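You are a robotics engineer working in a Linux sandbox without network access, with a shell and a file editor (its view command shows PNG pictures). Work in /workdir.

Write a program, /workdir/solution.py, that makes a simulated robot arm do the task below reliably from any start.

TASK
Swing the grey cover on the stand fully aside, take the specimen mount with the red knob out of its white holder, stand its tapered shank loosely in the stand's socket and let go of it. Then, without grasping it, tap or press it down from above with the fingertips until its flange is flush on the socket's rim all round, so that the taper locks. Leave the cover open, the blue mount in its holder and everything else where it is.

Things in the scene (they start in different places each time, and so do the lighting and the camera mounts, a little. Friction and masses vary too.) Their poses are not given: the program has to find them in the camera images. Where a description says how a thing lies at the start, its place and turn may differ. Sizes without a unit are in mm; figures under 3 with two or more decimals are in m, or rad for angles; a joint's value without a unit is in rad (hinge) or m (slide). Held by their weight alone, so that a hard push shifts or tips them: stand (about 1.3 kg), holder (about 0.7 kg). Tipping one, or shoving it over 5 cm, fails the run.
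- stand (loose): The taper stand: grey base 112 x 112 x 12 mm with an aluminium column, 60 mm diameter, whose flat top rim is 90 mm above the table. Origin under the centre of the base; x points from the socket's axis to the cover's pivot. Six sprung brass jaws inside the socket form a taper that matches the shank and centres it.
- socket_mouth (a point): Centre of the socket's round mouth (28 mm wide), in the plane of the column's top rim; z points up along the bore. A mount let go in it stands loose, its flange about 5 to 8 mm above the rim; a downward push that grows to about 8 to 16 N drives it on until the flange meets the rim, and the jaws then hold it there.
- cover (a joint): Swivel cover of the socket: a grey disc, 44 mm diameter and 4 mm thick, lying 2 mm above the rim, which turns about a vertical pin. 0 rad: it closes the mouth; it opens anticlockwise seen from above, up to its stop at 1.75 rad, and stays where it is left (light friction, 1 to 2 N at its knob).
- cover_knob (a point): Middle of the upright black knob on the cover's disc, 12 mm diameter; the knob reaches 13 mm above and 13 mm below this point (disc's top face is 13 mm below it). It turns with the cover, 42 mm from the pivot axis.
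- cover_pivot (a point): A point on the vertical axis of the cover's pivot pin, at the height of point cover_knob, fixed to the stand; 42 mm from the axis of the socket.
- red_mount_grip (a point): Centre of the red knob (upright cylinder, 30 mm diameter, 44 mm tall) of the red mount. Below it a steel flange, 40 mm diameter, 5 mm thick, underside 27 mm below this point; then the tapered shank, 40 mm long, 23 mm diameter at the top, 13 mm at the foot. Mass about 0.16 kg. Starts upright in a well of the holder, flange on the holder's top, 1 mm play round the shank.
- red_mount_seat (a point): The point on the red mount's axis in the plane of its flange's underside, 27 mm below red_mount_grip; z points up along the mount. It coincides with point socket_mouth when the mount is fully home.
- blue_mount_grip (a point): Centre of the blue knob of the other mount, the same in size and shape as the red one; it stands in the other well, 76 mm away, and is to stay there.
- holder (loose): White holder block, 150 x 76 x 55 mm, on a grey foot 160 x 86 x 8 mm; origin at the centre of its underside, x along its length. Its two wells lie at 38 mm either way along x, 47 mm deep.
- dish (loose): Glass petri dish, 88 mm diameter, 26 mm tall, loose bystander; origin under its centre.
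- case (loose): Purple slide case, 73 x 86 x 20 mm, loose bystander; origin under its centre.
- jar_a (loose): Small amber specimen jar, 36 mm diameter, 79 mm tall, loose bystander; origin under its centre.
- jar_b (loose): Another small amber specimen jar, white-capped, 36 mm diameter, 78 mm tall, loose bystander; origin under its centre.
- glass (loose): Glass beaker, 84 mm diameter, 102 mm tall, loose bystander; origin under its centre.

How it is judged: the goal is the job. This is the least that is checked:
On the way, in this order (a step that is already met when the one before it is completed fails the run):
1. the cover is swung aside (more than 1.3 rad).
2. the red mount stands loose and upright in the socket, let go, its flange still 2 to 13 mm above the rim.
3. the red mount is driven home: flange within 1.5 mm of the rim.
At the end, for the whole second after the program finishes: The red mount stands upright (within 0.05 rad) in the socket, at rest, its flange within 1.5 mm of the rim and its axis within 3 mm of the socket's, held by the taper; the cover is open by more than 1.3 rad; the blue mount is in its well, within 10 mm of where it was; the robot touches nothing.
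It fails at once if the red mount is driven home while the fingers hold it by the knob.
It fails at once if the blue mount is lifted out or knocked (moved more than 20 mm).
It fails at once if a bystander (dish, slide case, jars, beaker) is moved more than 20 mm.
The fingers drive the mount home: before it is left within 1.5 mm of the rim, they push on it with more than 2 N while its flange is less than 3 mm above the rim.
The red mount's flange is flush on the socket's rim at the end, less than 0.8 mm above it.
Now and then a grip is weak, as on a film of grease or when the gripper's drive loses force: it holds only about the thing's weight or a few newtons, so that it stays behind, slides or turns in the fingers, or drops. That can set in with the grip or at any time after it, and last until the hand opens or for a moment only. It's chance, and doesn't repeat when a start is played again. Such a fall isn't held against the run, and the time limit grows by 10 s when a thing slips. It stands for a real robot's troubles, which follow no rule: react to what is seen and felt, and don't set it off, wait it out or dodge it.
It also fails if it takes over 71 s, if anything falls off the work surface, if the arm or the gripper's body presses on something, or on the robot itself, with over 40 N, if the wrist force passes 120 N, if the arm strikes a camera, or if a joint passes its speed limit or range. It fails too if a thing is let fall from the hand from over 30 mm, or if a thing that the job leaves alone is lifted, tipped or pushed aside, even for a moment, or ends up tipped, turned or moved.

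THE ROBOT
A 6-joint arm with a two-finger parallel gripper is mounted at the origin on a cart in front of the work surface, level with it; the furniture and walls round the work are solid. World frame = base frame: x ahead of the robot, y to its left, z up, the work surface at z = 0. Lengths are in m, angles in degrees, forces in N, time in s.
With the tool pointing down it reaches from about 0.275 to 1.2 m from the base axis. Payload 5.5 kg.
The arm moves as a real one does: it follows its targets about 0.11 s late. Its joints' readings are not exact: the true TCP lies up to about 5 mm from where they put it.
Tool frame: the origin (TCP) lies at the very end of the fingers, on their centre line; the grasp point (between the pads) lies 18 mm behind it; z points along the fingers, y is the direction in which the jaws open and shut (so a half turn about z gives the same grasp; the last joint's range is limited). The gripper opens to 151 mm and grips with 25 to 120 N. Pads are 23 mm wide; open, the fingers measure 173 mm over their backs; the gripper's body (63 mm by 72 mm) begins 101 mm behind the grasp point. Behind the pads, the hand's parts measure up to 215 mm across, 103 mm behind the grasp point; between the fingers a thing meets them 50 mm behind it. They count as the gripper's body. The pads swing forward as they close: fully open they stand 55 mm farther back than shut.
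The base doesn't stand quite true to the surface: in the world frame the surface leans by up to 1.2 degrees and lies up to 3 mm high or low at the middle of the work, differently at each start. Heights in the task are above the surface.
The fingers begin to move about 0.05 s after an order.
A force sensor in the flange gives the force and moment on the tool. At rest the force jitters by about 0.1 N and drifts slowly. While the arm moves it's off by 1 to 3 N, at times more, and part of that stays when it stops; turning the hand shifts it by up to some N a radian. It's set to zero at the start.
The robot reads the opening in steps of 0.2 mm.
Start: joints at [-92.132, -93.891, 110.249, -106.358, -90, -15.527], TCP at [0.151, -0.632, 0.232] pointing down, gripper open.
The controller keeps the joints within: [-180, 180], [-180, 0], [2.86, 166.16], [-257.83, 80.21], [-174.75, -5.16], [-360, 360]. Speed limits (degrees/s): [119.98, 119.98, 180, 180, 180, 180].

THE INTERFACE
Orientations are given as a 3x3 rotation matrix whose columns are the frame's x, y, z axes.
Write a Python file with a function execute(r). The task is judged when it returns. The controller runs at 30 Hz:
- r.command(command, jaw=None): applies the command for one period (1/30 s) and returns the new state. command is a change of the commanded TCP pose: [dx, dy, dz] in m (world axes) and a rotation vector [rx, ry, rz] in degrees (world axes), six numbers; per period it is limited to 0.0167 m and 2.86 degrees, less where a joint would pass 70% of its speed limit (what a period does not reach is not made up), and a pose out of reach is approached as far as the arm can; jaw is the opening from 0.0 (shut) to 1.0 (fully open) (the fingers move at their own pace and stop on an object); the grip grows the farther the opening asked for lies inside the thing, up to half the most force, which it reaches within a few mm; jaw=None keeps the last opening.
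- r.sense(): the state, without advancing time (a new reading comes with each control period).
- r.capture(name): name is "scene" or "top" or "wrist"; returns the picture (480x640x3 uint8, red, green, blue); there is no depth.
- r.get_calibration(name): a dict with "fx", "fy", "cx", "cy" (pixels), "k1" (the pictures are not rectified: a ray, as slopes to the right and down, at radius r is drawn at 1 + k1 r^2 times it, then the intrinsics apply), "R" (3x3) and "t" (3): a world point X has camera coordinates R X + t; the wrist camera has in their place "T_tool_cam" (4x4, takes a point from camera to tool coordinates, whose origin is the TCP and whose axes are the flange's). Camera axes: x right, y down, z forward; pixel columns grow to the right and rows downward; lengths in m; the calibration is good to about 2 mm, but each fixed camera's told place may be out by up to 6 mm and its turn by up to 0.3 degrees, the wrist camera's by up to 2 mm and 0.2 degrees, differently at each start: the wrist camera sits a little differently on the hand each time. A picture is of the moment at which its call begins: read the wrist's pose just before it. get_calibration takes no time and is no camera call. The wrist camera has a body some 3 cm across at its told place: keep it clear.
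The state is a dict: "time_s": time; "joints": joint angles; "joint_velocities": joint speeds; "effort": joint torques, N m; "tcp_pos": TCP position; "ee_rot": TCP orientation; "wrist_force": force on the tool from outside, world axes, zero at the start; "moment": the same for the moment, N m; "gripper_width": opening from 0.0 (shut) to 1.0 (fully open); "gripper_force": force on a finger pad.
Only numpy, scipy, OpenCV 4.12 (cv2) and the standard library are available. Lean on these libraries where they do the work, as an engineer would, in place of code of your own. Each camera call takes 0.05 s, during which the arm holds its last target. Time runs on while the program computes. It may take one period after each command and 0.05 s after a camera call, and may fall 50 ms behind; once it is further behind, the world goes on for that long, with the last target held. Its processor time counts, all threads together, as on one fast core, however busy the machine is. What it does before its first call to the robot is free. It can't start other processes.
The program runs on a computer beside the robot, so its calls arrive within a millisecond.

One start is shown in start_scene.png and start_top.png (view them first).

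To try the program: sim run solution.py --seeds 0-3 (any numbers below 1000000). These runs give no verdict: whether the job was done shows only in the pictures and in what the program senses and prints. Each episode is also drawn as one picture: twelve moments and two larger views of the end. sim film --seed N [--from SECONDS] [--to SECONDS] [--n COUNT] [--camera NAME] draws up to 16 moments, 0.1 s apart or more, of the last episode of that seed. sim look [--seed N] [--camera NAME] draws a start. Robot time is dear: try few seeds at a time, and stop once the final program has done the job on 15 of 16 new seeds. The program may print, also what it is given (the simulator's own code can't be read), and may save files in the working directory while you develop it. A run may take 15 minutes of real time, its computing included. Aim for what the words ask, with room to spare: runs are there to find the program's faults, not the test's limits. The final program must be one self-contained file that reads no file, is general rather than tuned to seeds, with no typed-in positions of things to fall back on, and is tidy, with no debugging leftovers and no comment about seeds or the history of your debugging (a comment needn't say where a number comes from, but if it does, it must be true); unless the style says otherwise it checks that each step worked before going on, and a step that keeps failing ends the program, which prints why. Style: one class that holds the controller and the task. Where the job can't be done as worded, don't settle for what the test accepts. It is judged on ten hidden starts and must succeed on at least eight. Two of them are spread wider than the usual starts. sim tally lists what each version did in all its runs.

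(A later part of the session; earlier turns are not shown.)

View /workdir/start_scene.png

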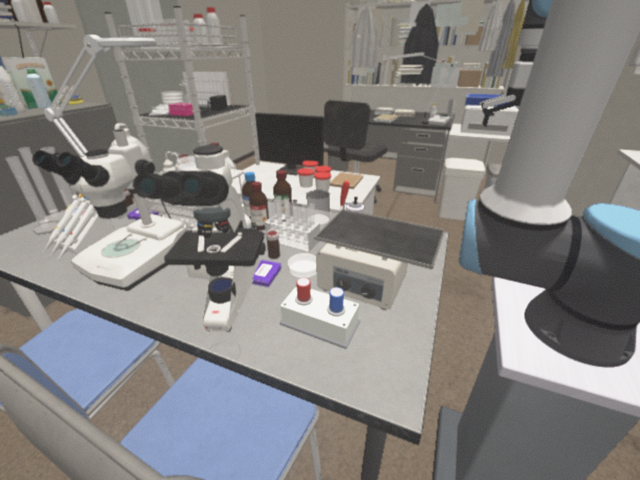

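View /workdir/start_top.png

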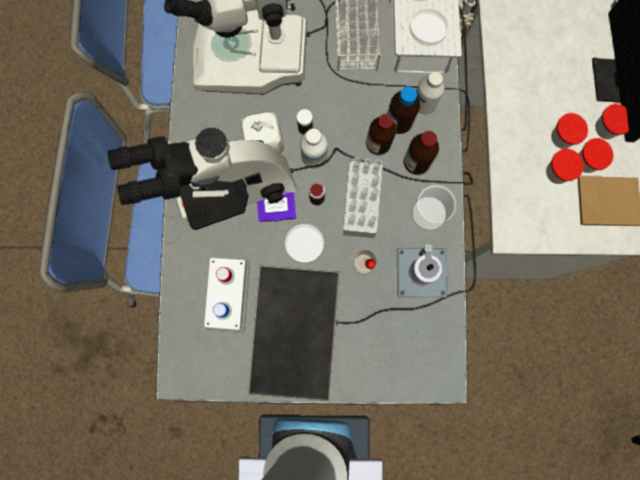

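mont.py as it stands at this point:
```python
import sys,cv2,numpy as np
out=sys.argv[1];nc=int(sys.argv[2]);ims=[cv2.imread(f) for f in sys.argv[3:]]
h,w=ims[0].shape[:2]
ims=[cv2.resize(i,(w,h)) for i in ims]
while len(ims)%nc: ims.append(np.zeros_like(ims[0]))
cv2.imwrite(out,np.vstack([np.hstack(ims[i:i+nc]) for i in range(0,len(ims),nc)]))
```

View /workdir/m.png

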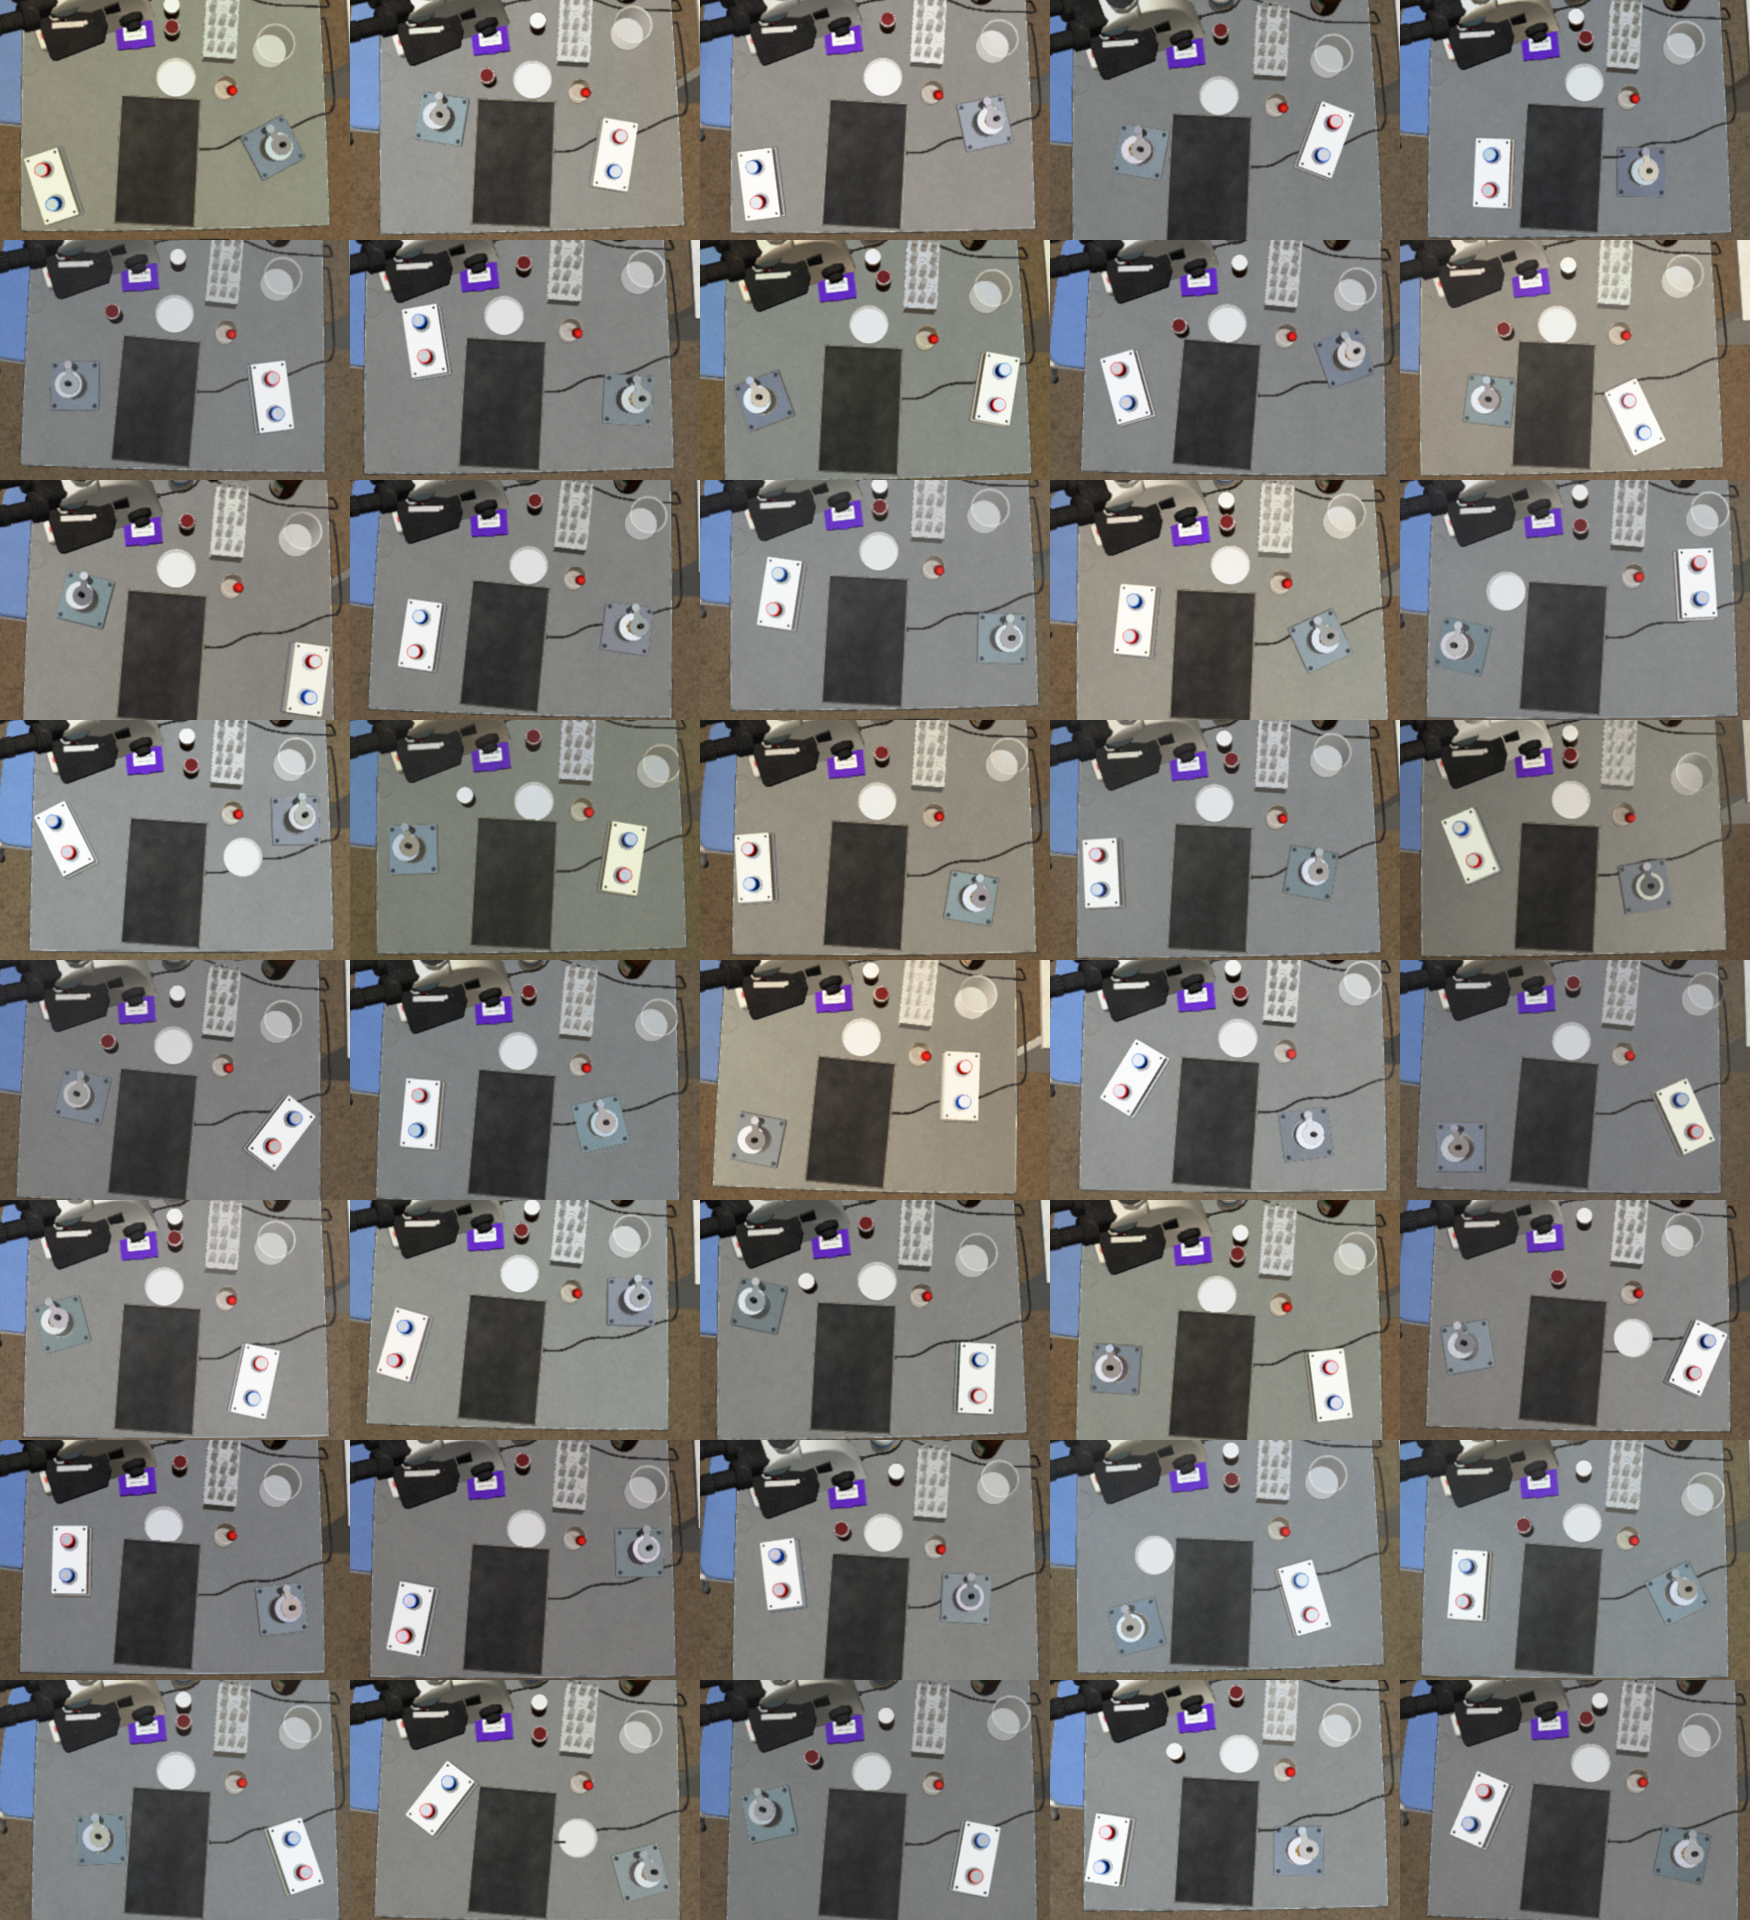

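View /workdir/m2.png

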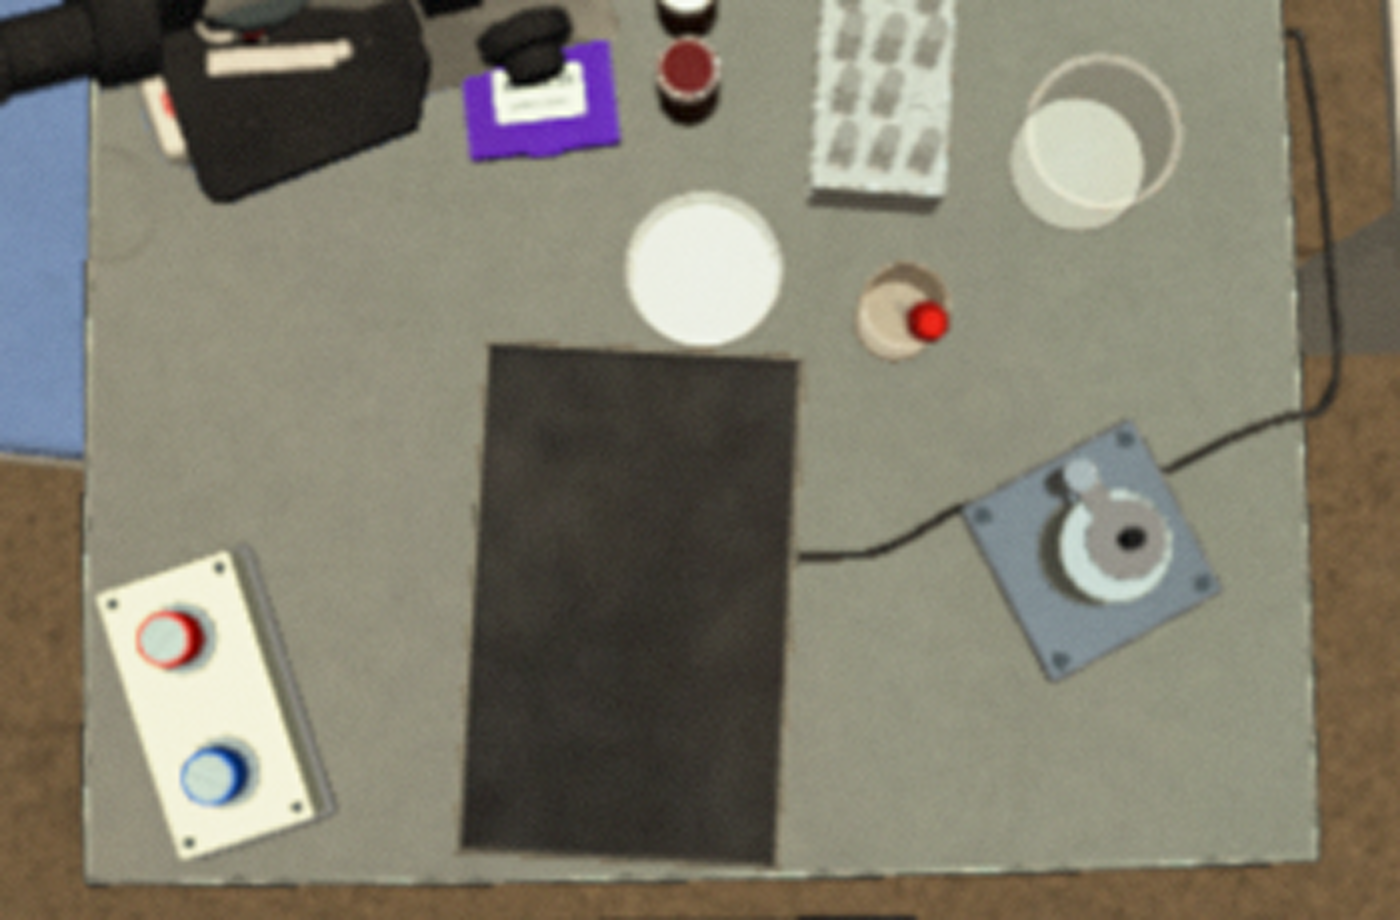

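```bash
cd /workdir; cat > vis.py <<'E'
import cv2,numpy as np
from scipy import ndimage
class View:
    def __init__(s,img,cal,R,t):
        s.img=img;s.R=np.asarray(R);s.t=np.asarray(t);s.cal=cal
        s.eye=-s.R.T@s.t
    def project(s,P):
        c=np.asarray(P)@s.R.T+s.t
        xy=c[...,:2]/c[...,2:]
        xy=xy*(1+s.cal['k1']*np.minimum((xy**2).sum(-1,keepdims=True),1.2))
        return xy*[s.cal['fx'],s.cal['fy']]+[s.cal['cx'],s.cal['cy']]
    def ray(s,px):
        d=(np.asarray(px,float)-[s.cal['cx'],s.cal['cy']])/[s.cal['fx'],s.cal['fy']]
        xy=d
        for _ in range(8): xy=d/(1+s.cal['k1']*(xy**2).sum(-1,keepdims=True))
        return np.concatenate([xy,np.ones_like(xy[...,:1])],-1)@s.R
    def on_plane(s,px,z):
        d=s.ray(px); return s.eye+d*(z-s.eye[2])/d[...,2:]
    def plan(s,z,xs,ys):
        X,Y=np.meshgrid(xs,ys,indexing='ij')
        px=s.project(np.stack([X,Y,np.full_like(X,z)],-1)).astype(np.float32)
        return cv2.remap(s.img,px,None,cv2.INTER_LINEAR).astype(np.float32)
def spots(g,sig):
    g=cv2.GaussianBlur(np.log(g+20),(0,0),sig)
    xx=cv2.Sobel(g,-1,2,0);yy=cv2.Sobel(g,-1,0,2);xy=cv2.Sobel(g,-1,1,1)
    return np.maximum((xx+yy)/2-np.hypot((xx-yy)/2,xy),0)*sig**2
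STEP=.002
xs=np.arange(.22,.78,STEP);ys=np.arange(-.44,.44,STEP)
def shift(a,d): return cv2.warpAffine(a,np.float32([[1,0,-d[1]/STEP],[0,1,-d[0]/STEP]]),a.shape[::-1])
def rot2(a): return np.array([[np.cos(a),-np.sin(a)],[np.sin(a),np.cos(a)]])
def stand(v):
    sc=cv2.dilate(np.minimum(spots(v.plan(.013,xs,ys).mean(2),1.5),.25),np.ones((2,2)))
    kn=cv2.dilate(np.minimum(spots(v.plan(.115,xs,ys).mean(2),2.5),.6),cv2.getStructuringElement(cv2.MORPH_ELLIPSE,(15,15)))
    yaws=np.radians(np.arange(-45,45,3))
    S=np.array([sum(np.sqrt(shift(sc,rot2(a+k*np.pi/2)@[.047,.047])) for k in range(4))*np.sqrt(kn) for a in yaws])
    k,i,j=np.unravel_index(S.argmax(),S.shape)
    M=S.max(0);b=M[i,j];M[max(i-15,0):i+15,max(j-15,0):j+15]=0
    return xs[i],ys[j],yaws[k],b,M.max()
def mounts(v):
    p=v.plan(.100,xs,ys); R,G,B=p.transpose(2,0,1)
    red=np.clip((R-np.maximum(G,B)-15)/40,0,1);blue=np.clip((B-np.maximum(G,R)-10)/30,0,1)
    k=np.zeros((31,31),np.float32);r=np.hypot(*(np.indices(k.shape)-15))*STEP
    ring=(r>.011)&(r<.018);core=r<.008;out=(r>.024)&(r<.030)
    k=(ring/ring.sum()-core/core.sum()-out/out.sum()).astype(np.float32)
    red=np.maximum(cv2.filter2D(red,-1,k),0);blue=np.maximum(cv2.filter2D(blue,-1,k),0)
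    yaws=np.radians(np.arange(0,360,4))
    S=np.array([red*shift(blue,rot2(a)@[.076,0]) for a in yaws])
    k,i,j=np.unravel_index(S.argmax(),S.shape)
    M=S.max(0);b=M[i,j];M[max(i-15,0):i+15,max(j-15,0):j+15]=0
    return xs[i],ys[j],yaws[k],b**.5,M.max()**.5
if __name__=='__main__':
    import pickle,time
    cal=pickle.load(open('d/cal1.pk','rb'))['top']
    ims=[]
    for s in range(1,41):
        im=cv2.imread(f'tops/{s}.png');v=View(im[...,::-1].copy(),cal,cal['R'],cal['t'])
        t=time.time();a=stand(v);b=mounts(v);print(s,np.round(a,3),np.round(b,3),round(time.time()-t,2))
        cv2.circle(im,tuple(v.project([a[0],a[1],.09]).astype(int)),20,(0,255,0),1)
        cv2.circle(im,tuple(v.project([b[0],b[1],.1]).astype(int)),12,(0,255,255),1)
        ims.append(im[170:410,140:490])
    cv2.imwrite('m.png',np.vstack([np.hstack(ims[i:i+5]) for i in range(0,40,5)]))
    c=pickle.load(open('d/cal1.pk','rb'));vs=[View(None,c[n],c[n]['R'],c[n]['t']) for n in('top','scene')]
    print(vs[0].eye,vs[1].eye)
    def tri(a,b):
        A=0;B=0
        for v,p in zip(vs,(a,b)):
            d=v.ray(p);d/=np.linalg.norm(d);M=np.eye(3)-np.outer(d,d);A=A+M;B=B+M@v.eye
        return np.linalg.solve(A,B).round(3)
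    print('plate',tri((255,393),(448,266)),tri((263,266),(326,233)),'dropper',tri((372,260),(361,182)),'eyep',tri((120,195),(225,183)),'head',tri((210,143),(225,147)))
E
python3 vis.py
```

View /workdir/m.png

```text
1 [ 0.454 -0.214  0.471  1.483  1.016] [0.412 0.288 3.491 0.544 0.2  ] 1.37
2 [ 0.524  0.192 -0.157  1.359  1.071] [ 0.476 -0.198  2.932  0.55   0.219] 0.24
3 [ 0.506 -0.242  0.209  1.414  0.97 ] [0.344 0.254 0.14  0.494 0.087] 0.23
4 [ 0.452  0.196 -0.209  1.549  1.056] [ 0.506 -0.228  2.793  0.66   0.077] 1.53
5 [ 0.4   -0.142 -0.052  1.483  1.014] [0.368 0.188 6.213 0.618 0.091] 0.28
6 [0.464 0.232 0.    1.444 0.909] [ 0.472 -0.202  3.211  0.578  0.148] 0.28
7 [ 0.426 -0.224 -0.105  1.549  1.096] [0.524 0.216 0.14  0.67  0.092] 0.3
8 [0.432 0.256 0.314 1.495 1.06 ] [ 0.414 -0.254  6.074  0.495  0.074] 0.28
9 [ 0.518 -0.266  0.314  1.528  0.954] [0.5   0.232 3.421 0.587 0.069] 0.28
10 [ 0.432  0.198 -0.105  1.271  0.902] [ 0.426 -0.108  3.56   0.433  0.068] 0.27
11 [ 0.524  0.208 -0.262  1.532  0.952] [ 0.378 -0.286  3.002  0.637  0.199] 0.26
12 [ 0.45  -0.222 -0.157  1.547  0.952] [0.408 0.238 6.144 0.531 0.083] 0.26
13 [ 0.426 -0.28  -0.052  1.549  0.85 ] [0.498 0.218 6.144 0.536 0.081] 0.26
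14 [ 0.424 -0.208  0.419  1.546  1.212] [0.44  0.206 6.144 0.562 0.116] 0.27
15 [ 0.42   0.26  -0.209  1.522  0.831] [ 0.588 -0.264  3.142  0.64   0.193] 0.27
16 [ 0.558 -0.27   0.     1.443  0.888] [0.49  0.232 0.419 0.525 0.08 ] 1.12
17 [0.502 0.258 0.    1.549 0.86 ] [ 0.436 -0.204  6.074  0.486  0.098] 0.23
18 [ 0.384 -0.208 -0.209  1.548  1.218] [0.5   0.272 3.211 0.492 0.094] 0.26
19 [ 0.44  -0.186 -0.209  1.464  0.994] [0.488 0.276 3.142 0.466 0.09 ] 0.24
20 [ 0.412 -0.15   0.157  1.39   1.111] [0.472 0.22  0.349 0.502 0.092] 0.29
21 [ 0.486  0.214 -0.209  1.461  0.872] [ 0.37  -0.2    5.585  0.609  0.082] 0.3
22 [ 0.418 -0.162  0.209  1.535  1.194] [0.486 0.23  3.072 0.584 0.091] 0.28
23 [ 0.39   0.27  -0.209  1.533  0.963] [ 0.538 -0.188  3.072  0.485  0.203] 0.27
24 [ 0.392 -0.174  0.105  1.549  0.931] [0.494 0.226 5.725 0.532 0.08 ] 0.98
25 [0.372 0.264 0.    1.521 0.948] [ 0.398 -0.25   0.419  0.553  0.189] 0.26
26 [0.514 0.26  0.262 1.477 1.075] [ 0.42  -0.174  2.932  0.573  0.074] 0.3
27 [ 0.556 -0.236 -0.052  1.272  0.996] [0.432 0.282 6.004 0.589 0.1  ] 0.34
28 [ 0.556  0.268 -0.209  1.537  0.995] [ 0.35  -0.212  6.213  0.597  0.134] 0.68
29 [ 0.414  0.252 -0.052  1.437  0.987] [ 0.41  -0.218  3.211  0.583  0.167] 0.29
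30 [0.462 0.248 0.157 1.53  0.985] [ 0.396 -0.244  5.794  0.563  0.073] 0.31
31 [ 0.404 -0.232  0.105  1.452  1.028] [0.56  0.234 3.142 0.566 0.136] 0.3
32 [ 0.53  -0.254  0.     1.457  0.999] [0.356 0.262 6.074 0.681 0.075] 0.41
33 [ 0.43  -0.196 -0.052  1.477  1.086] [0.452 0.204 0.14  0.597 0.145] 0.29
34 [0.374 0.206 0.262 1.543 0.822] [ 0.394 -0.176  0.279  0.515  0.155] 0.29
35 [ 0.44  -0.224  0.419  1.545  0.78 ] [0.43  0.242 6.213 0.463 0.063] 0.75
36 [0.434 0.172 0.052 1.46  0.952] [ 0.354 -0.266  0.279  0.554  0.118] 0.29
37 [ 0.35  -0.252  0.262  1.549  1.07 ] [0.496 0.214 5.585 0.591 0.082] 0.3
38 [0.49  0.244 0.209 1.549 0.912] [ 0.35  -0.206  6.074  0.627  0.09 ] 0.45
39 [ 0.402 -0.158 -0.052  1.504  1.031] [0.45  0.254 2.932 0.539 0.109] 0.93
40 [ 0.39  -0.234 -0.262  1.549  0.95 ] [0.536 0.198 2.723 0.627 0.082] 0.31
[4.45701043e-01 7.44335366e-04 1.38761871e+00] [0.33200275 0.66015128 0.51433487]
plate [0.311 0.124 0.175] [0.562 0.107 0.17 ] dropper [ 0.562 -0.108  0.215] eyep [0.654 0.329 0.35 ] head [0.757 0.18  0.35 ]
```

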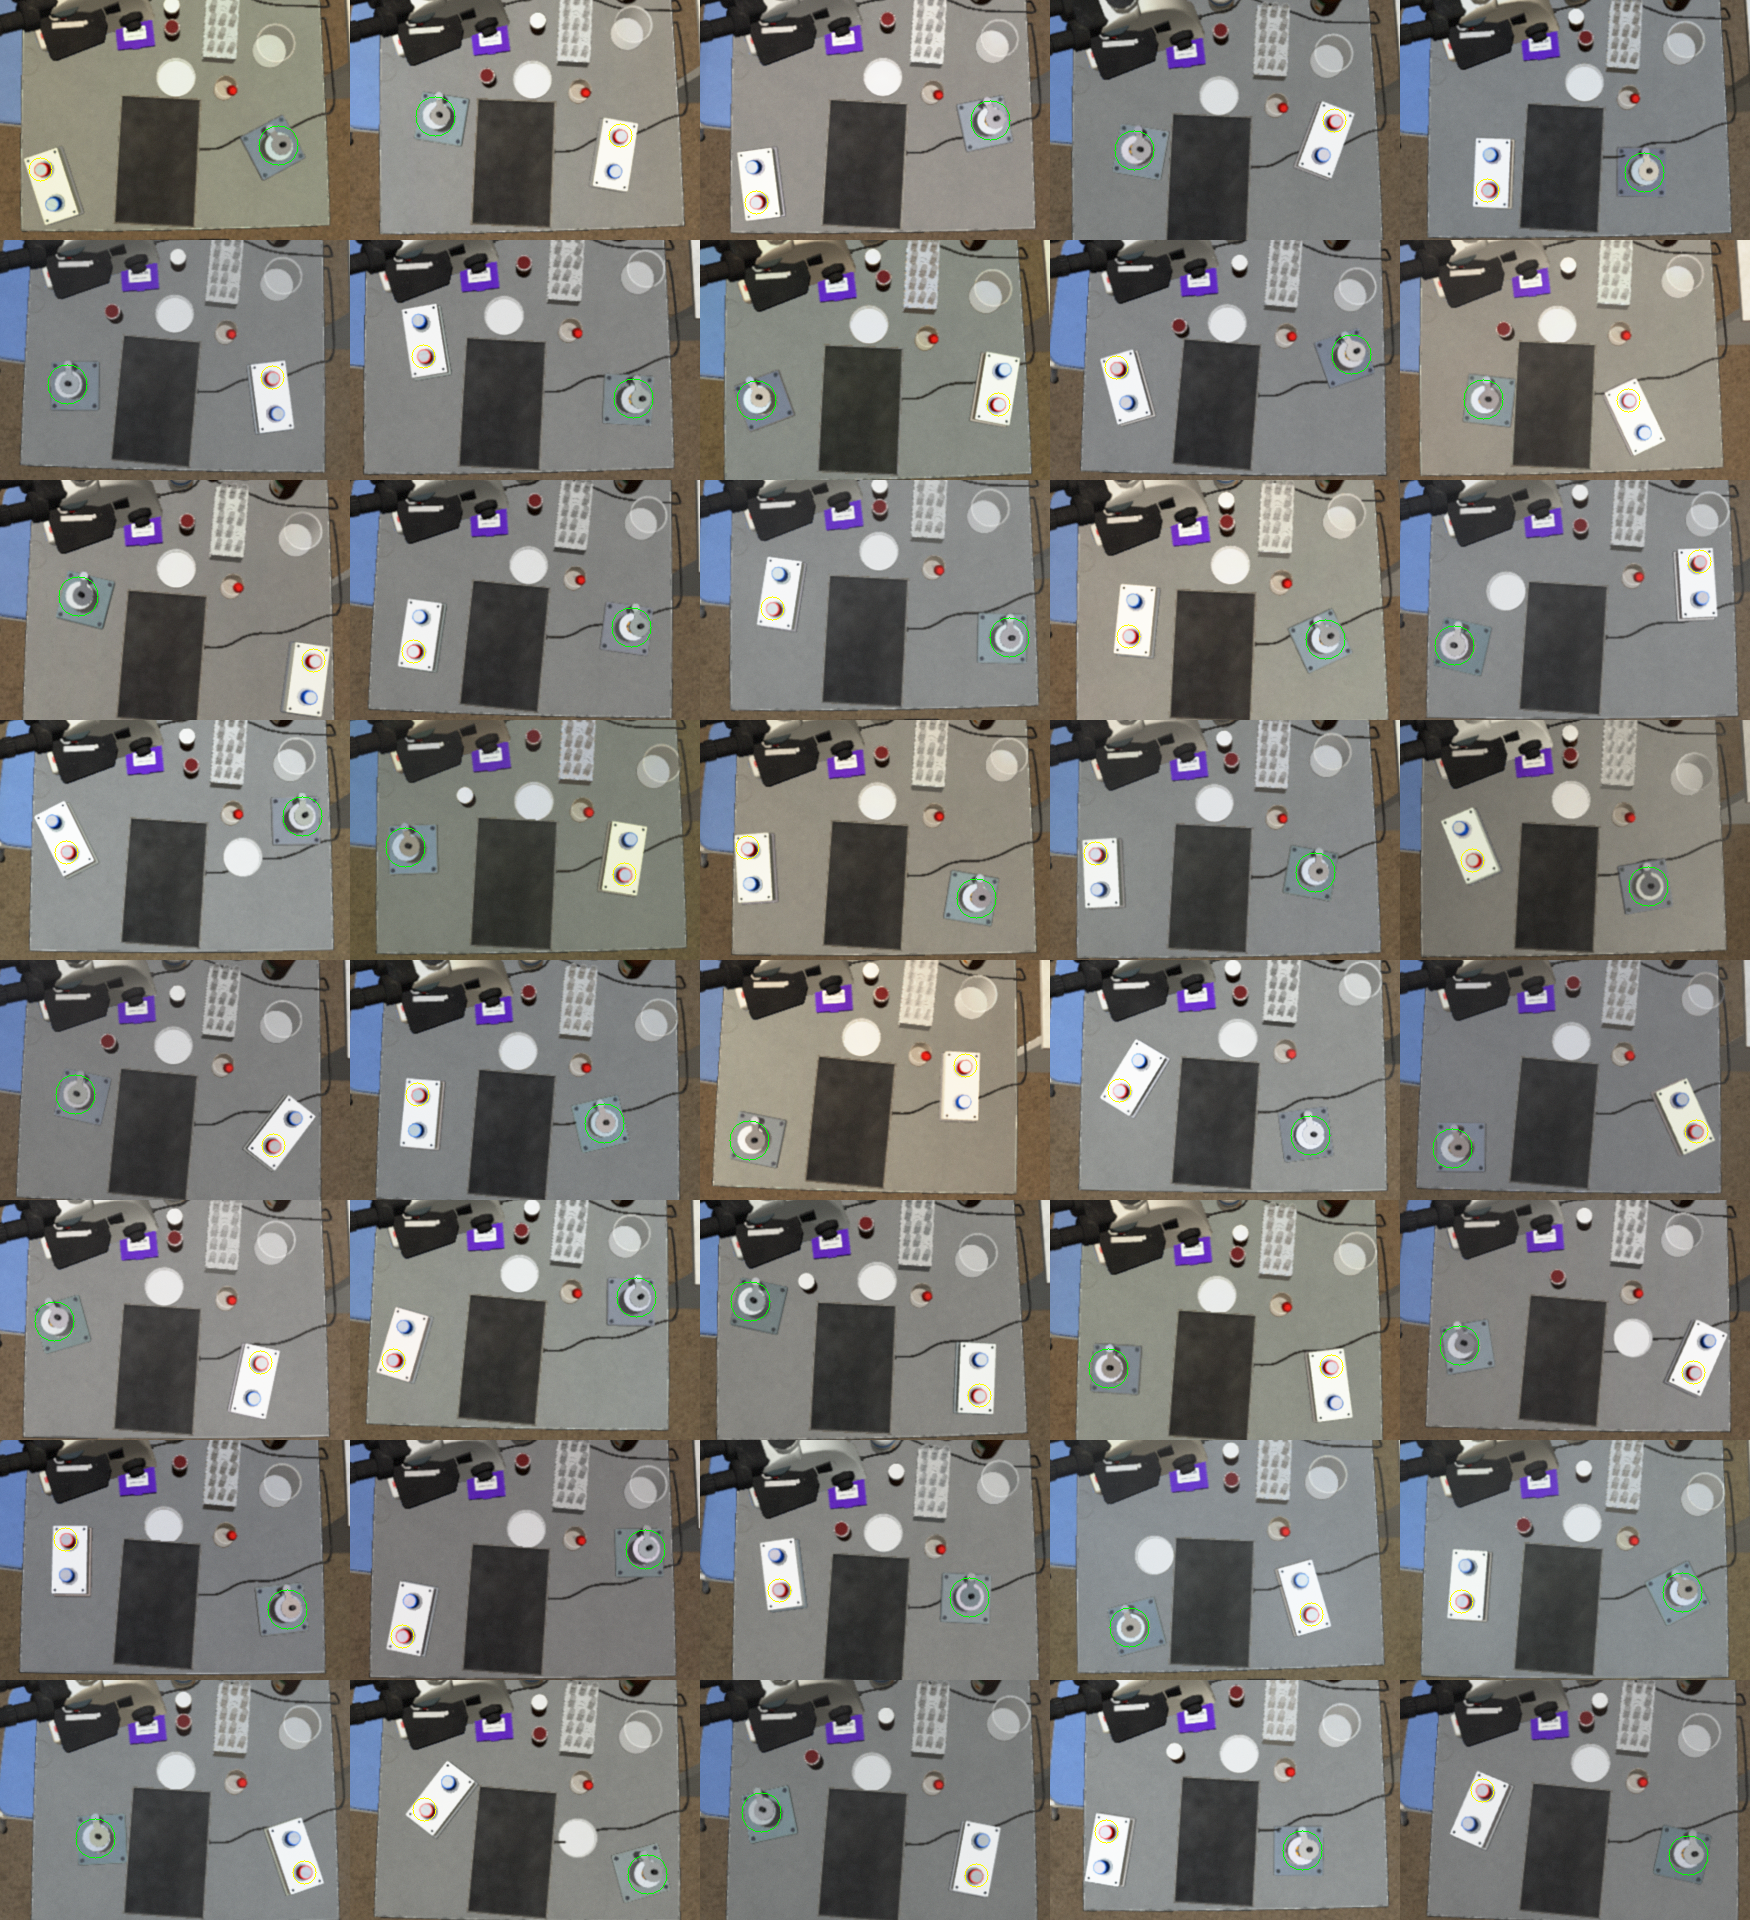

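```bash
cd /workdir; (sed '/^if __name__/,$d' vis.py; cat <<'E'
import pickle
from scipy.spatial.transform import Rotation as Rot
def execute(r):
    s=r.sense();P=np.array(s['tcp_pos']);R=np.array(s['ee_rot'])
    out=[]
    def fixed(n):
        c=r.get_calibration(n);return View(r.capture(n),c,c['R'],c['t'])
    def wrist():
        s=r.sense();c=r.get_calibration('wrist');T=np.eye(4);T[:3,:3]=s['ee_rot'];T[:3,3]=s['tcp_pos']
        T=np.linalg.inv(T@c['T_tool_cam']);v=View(r.capture('wrist'),c,T[:3,:3],T[:3,3]);out.append((v.img,v.cal,v.R,v.t,s))
    def move(p,Rg,jaw=None):
        nonlocal P,R
        p=np.array(p);w=Rot.from_matrix(Rg@R.T).as_rotvec(degrees=True)
        n=int(max(np.linalg.norm(p-P)/.3*1.5,np.linalg.norm(w)/60*1.5,.6)*30)
        u=np.linspace(0,1,n+1);u=np.diff(u*u*(3-2*u))
        for d in u: s=r.command(np.r_[(p-P)*d,w*d],jaw)
        P,R=p,Rg
        for i in range(12):
            s=r.command([0]*6,jaw)
            if i%3==2: print(round(s['time_s'],2),((s['tcp_pos']-P)*1e3).round(2),s['wrist_force'].round(2),s['joints'].round(0))
    v=fixed('top');v2=fixed('scene');out+=[(w.img,w.cal,w.R,w.t,s) for w in (v,v2)]
    a=stand(v);b=mounts(v);print(a,b)
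    D=np.array([[0,-1,0],[-1,0,0],[0,0,-1.]])
    move([.35,-.4,.28],D,.6)
    move([a[0],a[1],.28],D);wrist()
    o=np.sign(a[1])*.02
    move([a[0],a[1]+.05,.2],D);wrist()
    move([a[0],a[1]+.03,.16],D,.3);wrist()
    move([a[0],a[1]+.03,.28],D,.6)
    move([.44,.08,.28],D);wrist()
    move([b[0],b[1],.28],D);wrist()
    move([b[0],b[1]+.03*(b[1]>0),.19],D,.4);wrist()
    pickle.dump(out,open(f'd/e1_{a[1]>0}.pk','wb'))
    for i,o in enumerate(out): cv2.imwrite(f'd/e1_{a[1]>0}_{i}.png',o[0][...,::-1])
E
) > e1.py; sim run e1.py --seeds 36;python3 mont.py m.png 3 d/e1_True_[2-7].png
```

View /workdir/m.png

```text
seed 36: ran (15.41 s, 1.24 s of it while the program computed)
  peaks (forces smoothed over 0.04 s; joint_speed as a share of its limit): {'wrist_N': 2.58, 'joint_speed': 0.35}
  printed:
    (np.float64(0.4640000000000002), np.float64(0.18600000000000055), np.float64(0.05235987755982989), np.float32(1.5362971), np.float32(0.91625637)) (np.float64(0.3860000000000001), np.float64(-0.25799999999999984), np.float64(0.2792526803190927), np.float32(0.5602944), np.float32(0.09939581))
    2.92 [-0.4  -0.58 -0.01] [-0.67  0.28 -0.06] [ -68. -107.  116.  -99.  -90.   22.]
    3.02 [-0.01 -0.03  0.03] [-0.45 -0.74 -0.14] [ -68. -107.  116.  -99.  -90.   22.]
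    3.12 [0.01 0.01 0.01] [-0.54 -0.6  -0.17] [ -68. -107.  116.  -99.  -90.   22.]
    3.23 [0.   0.   0.01] [-0.66 -0.63 -0.25] [ -68. -107.  116.  -99.  -90.   22.]
    6.29 [-0.1  -0.37  0.  ] [-0.54  0.35 -0.11] [   1. -111.  118.  -97.  -90.   91.]
    6.39 [-0.02 -0.02 -0.01] [-0.54 -0.11 -0.02] [   1. -111.  118.  -97.  -90.   91.]
    6.49 [-0.01  0.01 -0.01] [-0.7   0.03  0.01] [   1. -111.  118.  -97.  -90.   91.]
    6.59 [-0.01  0.   -0.  ] [-0.69 -0.26 -0.02] [   1. -111.  118.  -97.  -90.   91.]
    7.34 [-0.45 -0.76  0.78] [-0.42  0.36 -1.04] [   7. -107.  124. -107.  -90.   97.]
    7.44 [-0.18 -0.07 -0.05] [-0.51 -0.29  0.02] [   7. -107.  124. -107.  -90.   97.]
    7.54 [-0.04  0.   -0.03] [-0.6  -0.29  0.14] [   7. -107.  124. -107.  -90.   97.]
    7.64 [-0.01 -0.   -0.01] [-0.6  -0.32 -0.01] [   7. -107.  124. -107.  -90.   97.]
    8.39 [-0.23  0.25  0.37] [-0.29 -0.5  -0.32] [   5. -106.  128. -112.  -90.   95.]
    8.49 [-0.08  0.01 -0.02] [-0.35 -0.   -0.19] [   5. -106.  128. -112.  -90.   95.]
    8.59 [-0.01 -0.01 -0.01] [-0.56 -0.16 -0.15] [   5. -106.  128. -112.  -90.   95.]
    8.69 [-0.   -0.01 -0.01] [-0.57  0.16 -0.01] [   5. -106.  128. -112.  -90.   95.]
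    9.44 [ 0.62  0.06 -1.07] [-1.08  0.22  1.85] [   5. -109.  118.  -98.  -90.   95.]
    9.54 [0.21 0.02 0.07] [-0.88 -0.06 -0.41] [   5. -109.  117.  -98.  -90.   95.]
    9.64 [0.05 0.01 0.04] [-0.64  0.04 -0.38] [   5. -109.  117.  -98.  -90.   95.]
    9.74 [0.01 0.   0.  ] [-0.55 -0.15 -0.24] [   5. -109.  117.  -98.  -90.   95.]
    10.51 [0.36 1.54 0.03] [-1.07 -0.95 -0.22] [ -12. -117.  122.  -95.  -90.   78.]
    10.61 [0.07 0.09 0.03] [-0.64 -0.05 -0.2 ] [ -13. -117.  122.  -95.  -90.   77.]
    10.71 [ 0.01 -0.03  0.01] [-0.75  0.31 -0.07] [ -13. -117.  122.  -95.  -90.   77.]
    10.81 [-0.   -0.01  0.  ] [-0.66  0.25 -0.26] [ -13. -117.  122.  -95.  -90.   77.]
    12.66 [ 0.08  0.62 -0.02] [-0.9  -0.68 -0.2 ] [ -56. -115.  121.  -96.  -90.   34.]
    12.76 [-0.01  0.03 -0.02] [-0.54  0.2   0.09] [ -56. -115.  121.  -96.  -90.   34.]
    12.86 [-0.01 -0.01 -0.01] [-0.65  0.2   0.29] [ -56. -115.  121.  -96.  -90.   34.]
    12.96 [-0.   -0.01 -0.01] [-0.54  0.03  0.22] [ -56. -115.  121.  -96.  -90.   34.]
    13.71 [-0.27  0.37  0.93] [-0.61 -0.5  -0.92] [ -56. -113.  129. -106.  -90.   34.]
    13.81 [-0.11  0.15 -0.03] [-0.85 -0.14 -0.13] [ -56. -113.  129. -106.  -90.   34.]
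    13.91 [-0.02  0.03 -0.02] [-1.03 -0.27  0.14] [ -56. -113.  129. -106.  -90.   34.]
    14.01 [-0.01  0.01 -0.01] [-1.06 -0.04 -0.04] [ -56. -113.  129. -106.  -90.   34.]
seed 36 drawn, picture: /workdir/pics/film_2_36.png
1 run
```

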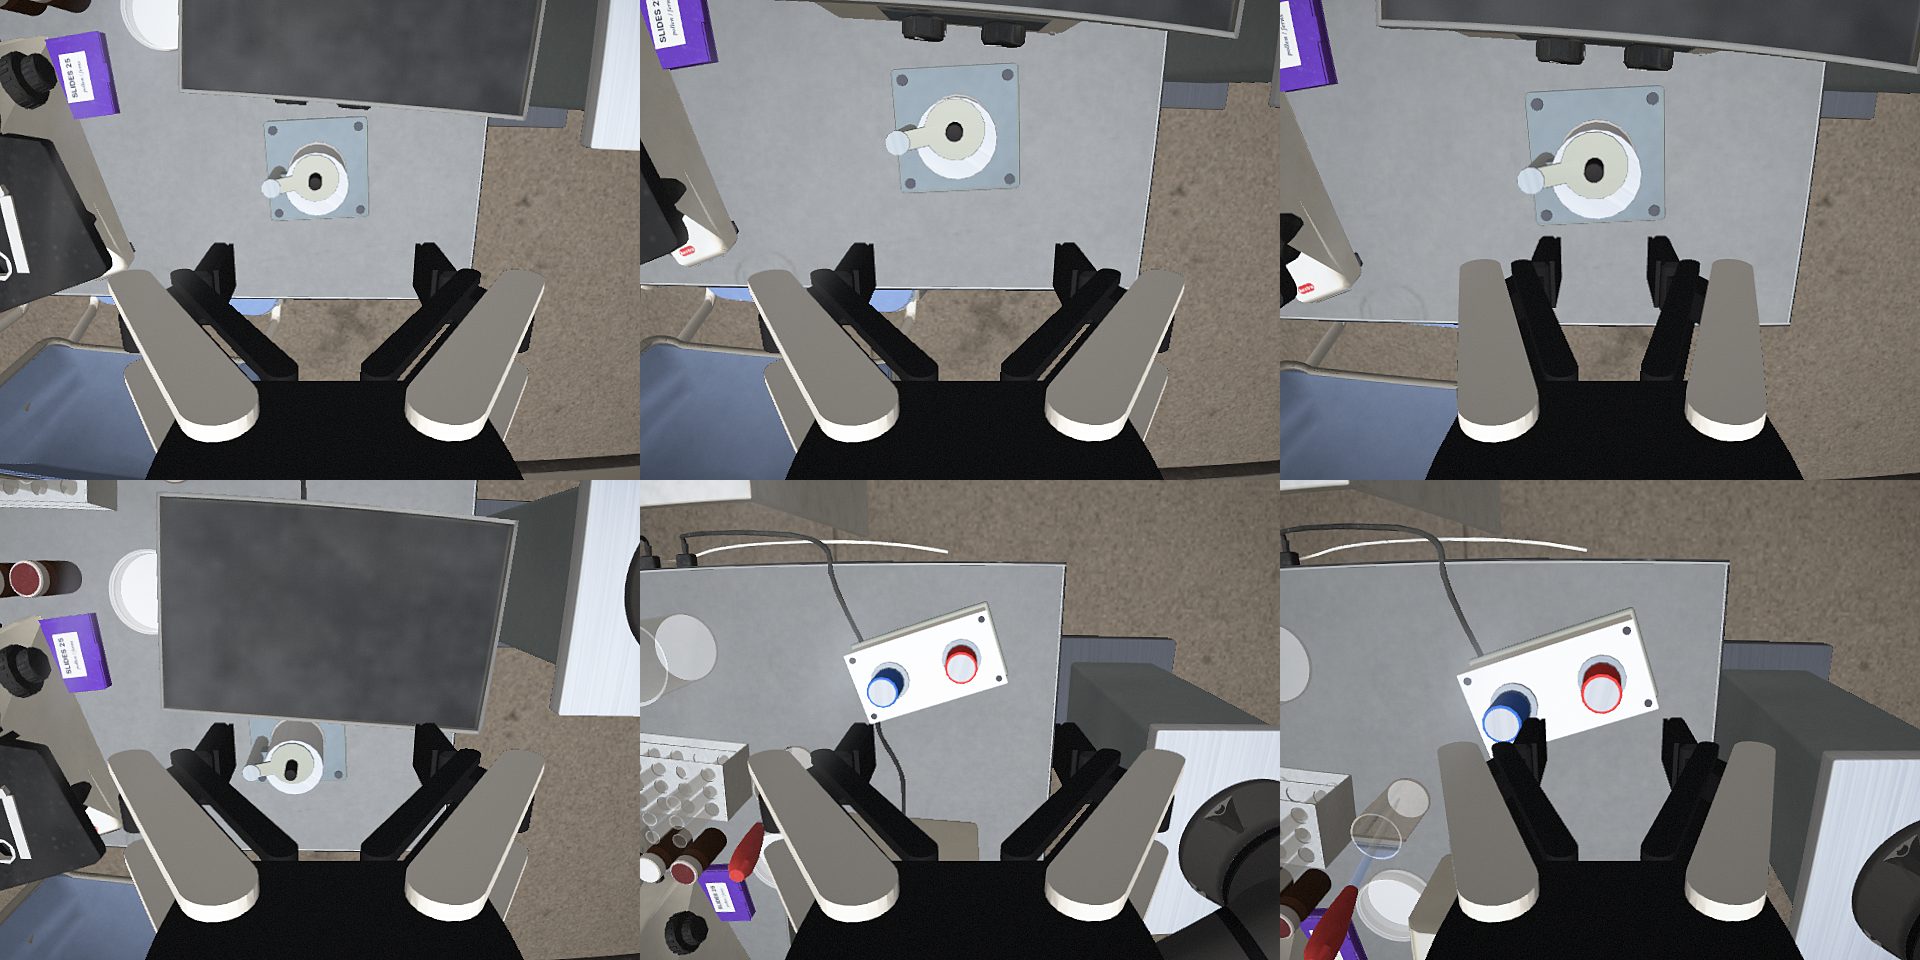

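```bash
cd /workdir; python3 - <<'E'
import pickle,numpy as np,cv2
from vis import *
o=pickle.load(open('d/e1_True.pk','rb'));V=[View(*a[:4]) for a in o]
def tri(*a):
    A=0;B=0
    for i,p in a:
        v=V[i];d=v.ray(p);d/=np.linalg.norm(d);M=np.eye(3)-np.outer(d,d);A=A+M;B=B+M@v.eye
    return np.linalg.solve(A,B).round(4)
print('plate far',tri((2,(181,91)),(4,(98,26)),(5,(162,229))))
print('plate near',tri((2,(527,119)),(3,(600,38)),(5,(481,252))))
print('other',V[5].on_plane([[158,12],[517,41]],.13))
print('stage',tri((2,(107,275)),(5,(99,385))))
print('dropper',tri((6,(97,395)),(0,(372,260))))
print('pivot',tri((2,(271,188)),(3,(257.5,143)),(4,(251,180)),(5,(251,293))))
print('knob',tri((2,(315,183)),(3,(314.5,132)),(4,(314.5,172)),(5,(291,294))))
for a in [((272,131),(262,80),(257,104)),((357,126),(367.5,74.5),(372,98)),((360,210),(370,179),(372,210)),((278,213),(270,184),(266,215))]: print(tri(*zip((2,3,4),a)))
for a in [((212.5,181),(187,201)),((341.5,139),(347,151)),((359,198),(368,223))]: print(tri(*zip((6,7),a)))
print('red',tri((6,(321,188)),(7,(321.5,214))))
cv2.imwrite('m.png',np.hstack([cv2.resize(V[4].img[70:240,220:400,::-1],None,fx=5,fy=5,interpolation=cv2.INTER_CUBIC),cv2.resize(V[7].img[120:290,170:390,::-1],None,fx=5,fy=5,interpolation=cv2.INTER_CUBIC)]))
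E
```

View /workdir/m.png

View /workdir/pics/film_2_36.png

```text
plate far [0.5686 0.0989 0.1636]
plate near [0.3095 0.1175 0.1668]
other [[ 0.56818307 -0.06904317  0.13      ]
 [ 0.28357284 -0.04849907  0.13      ]]
stage [0.6369 0.2386 0.1788]
dropper [ 0.587  -0.0981  0.1887]
pivot [0.5104 0.1856 0.0957]
knob [0.4689 0.1767 0.1173]
[0.5162 0.1389 0.0119]
[0.4238 0.134  0.0119]
[0.4187 0.2281 0.0076]
[ 0.5135  0.2349 -0.0029]
[ 0.4943 -0.2603  0.0651]
[ 0.3681 -0.304   0.0996]
[ 0.3487 -0.2444  0.0735]
red [ 0.3862 -0.2638  0.1205]
```

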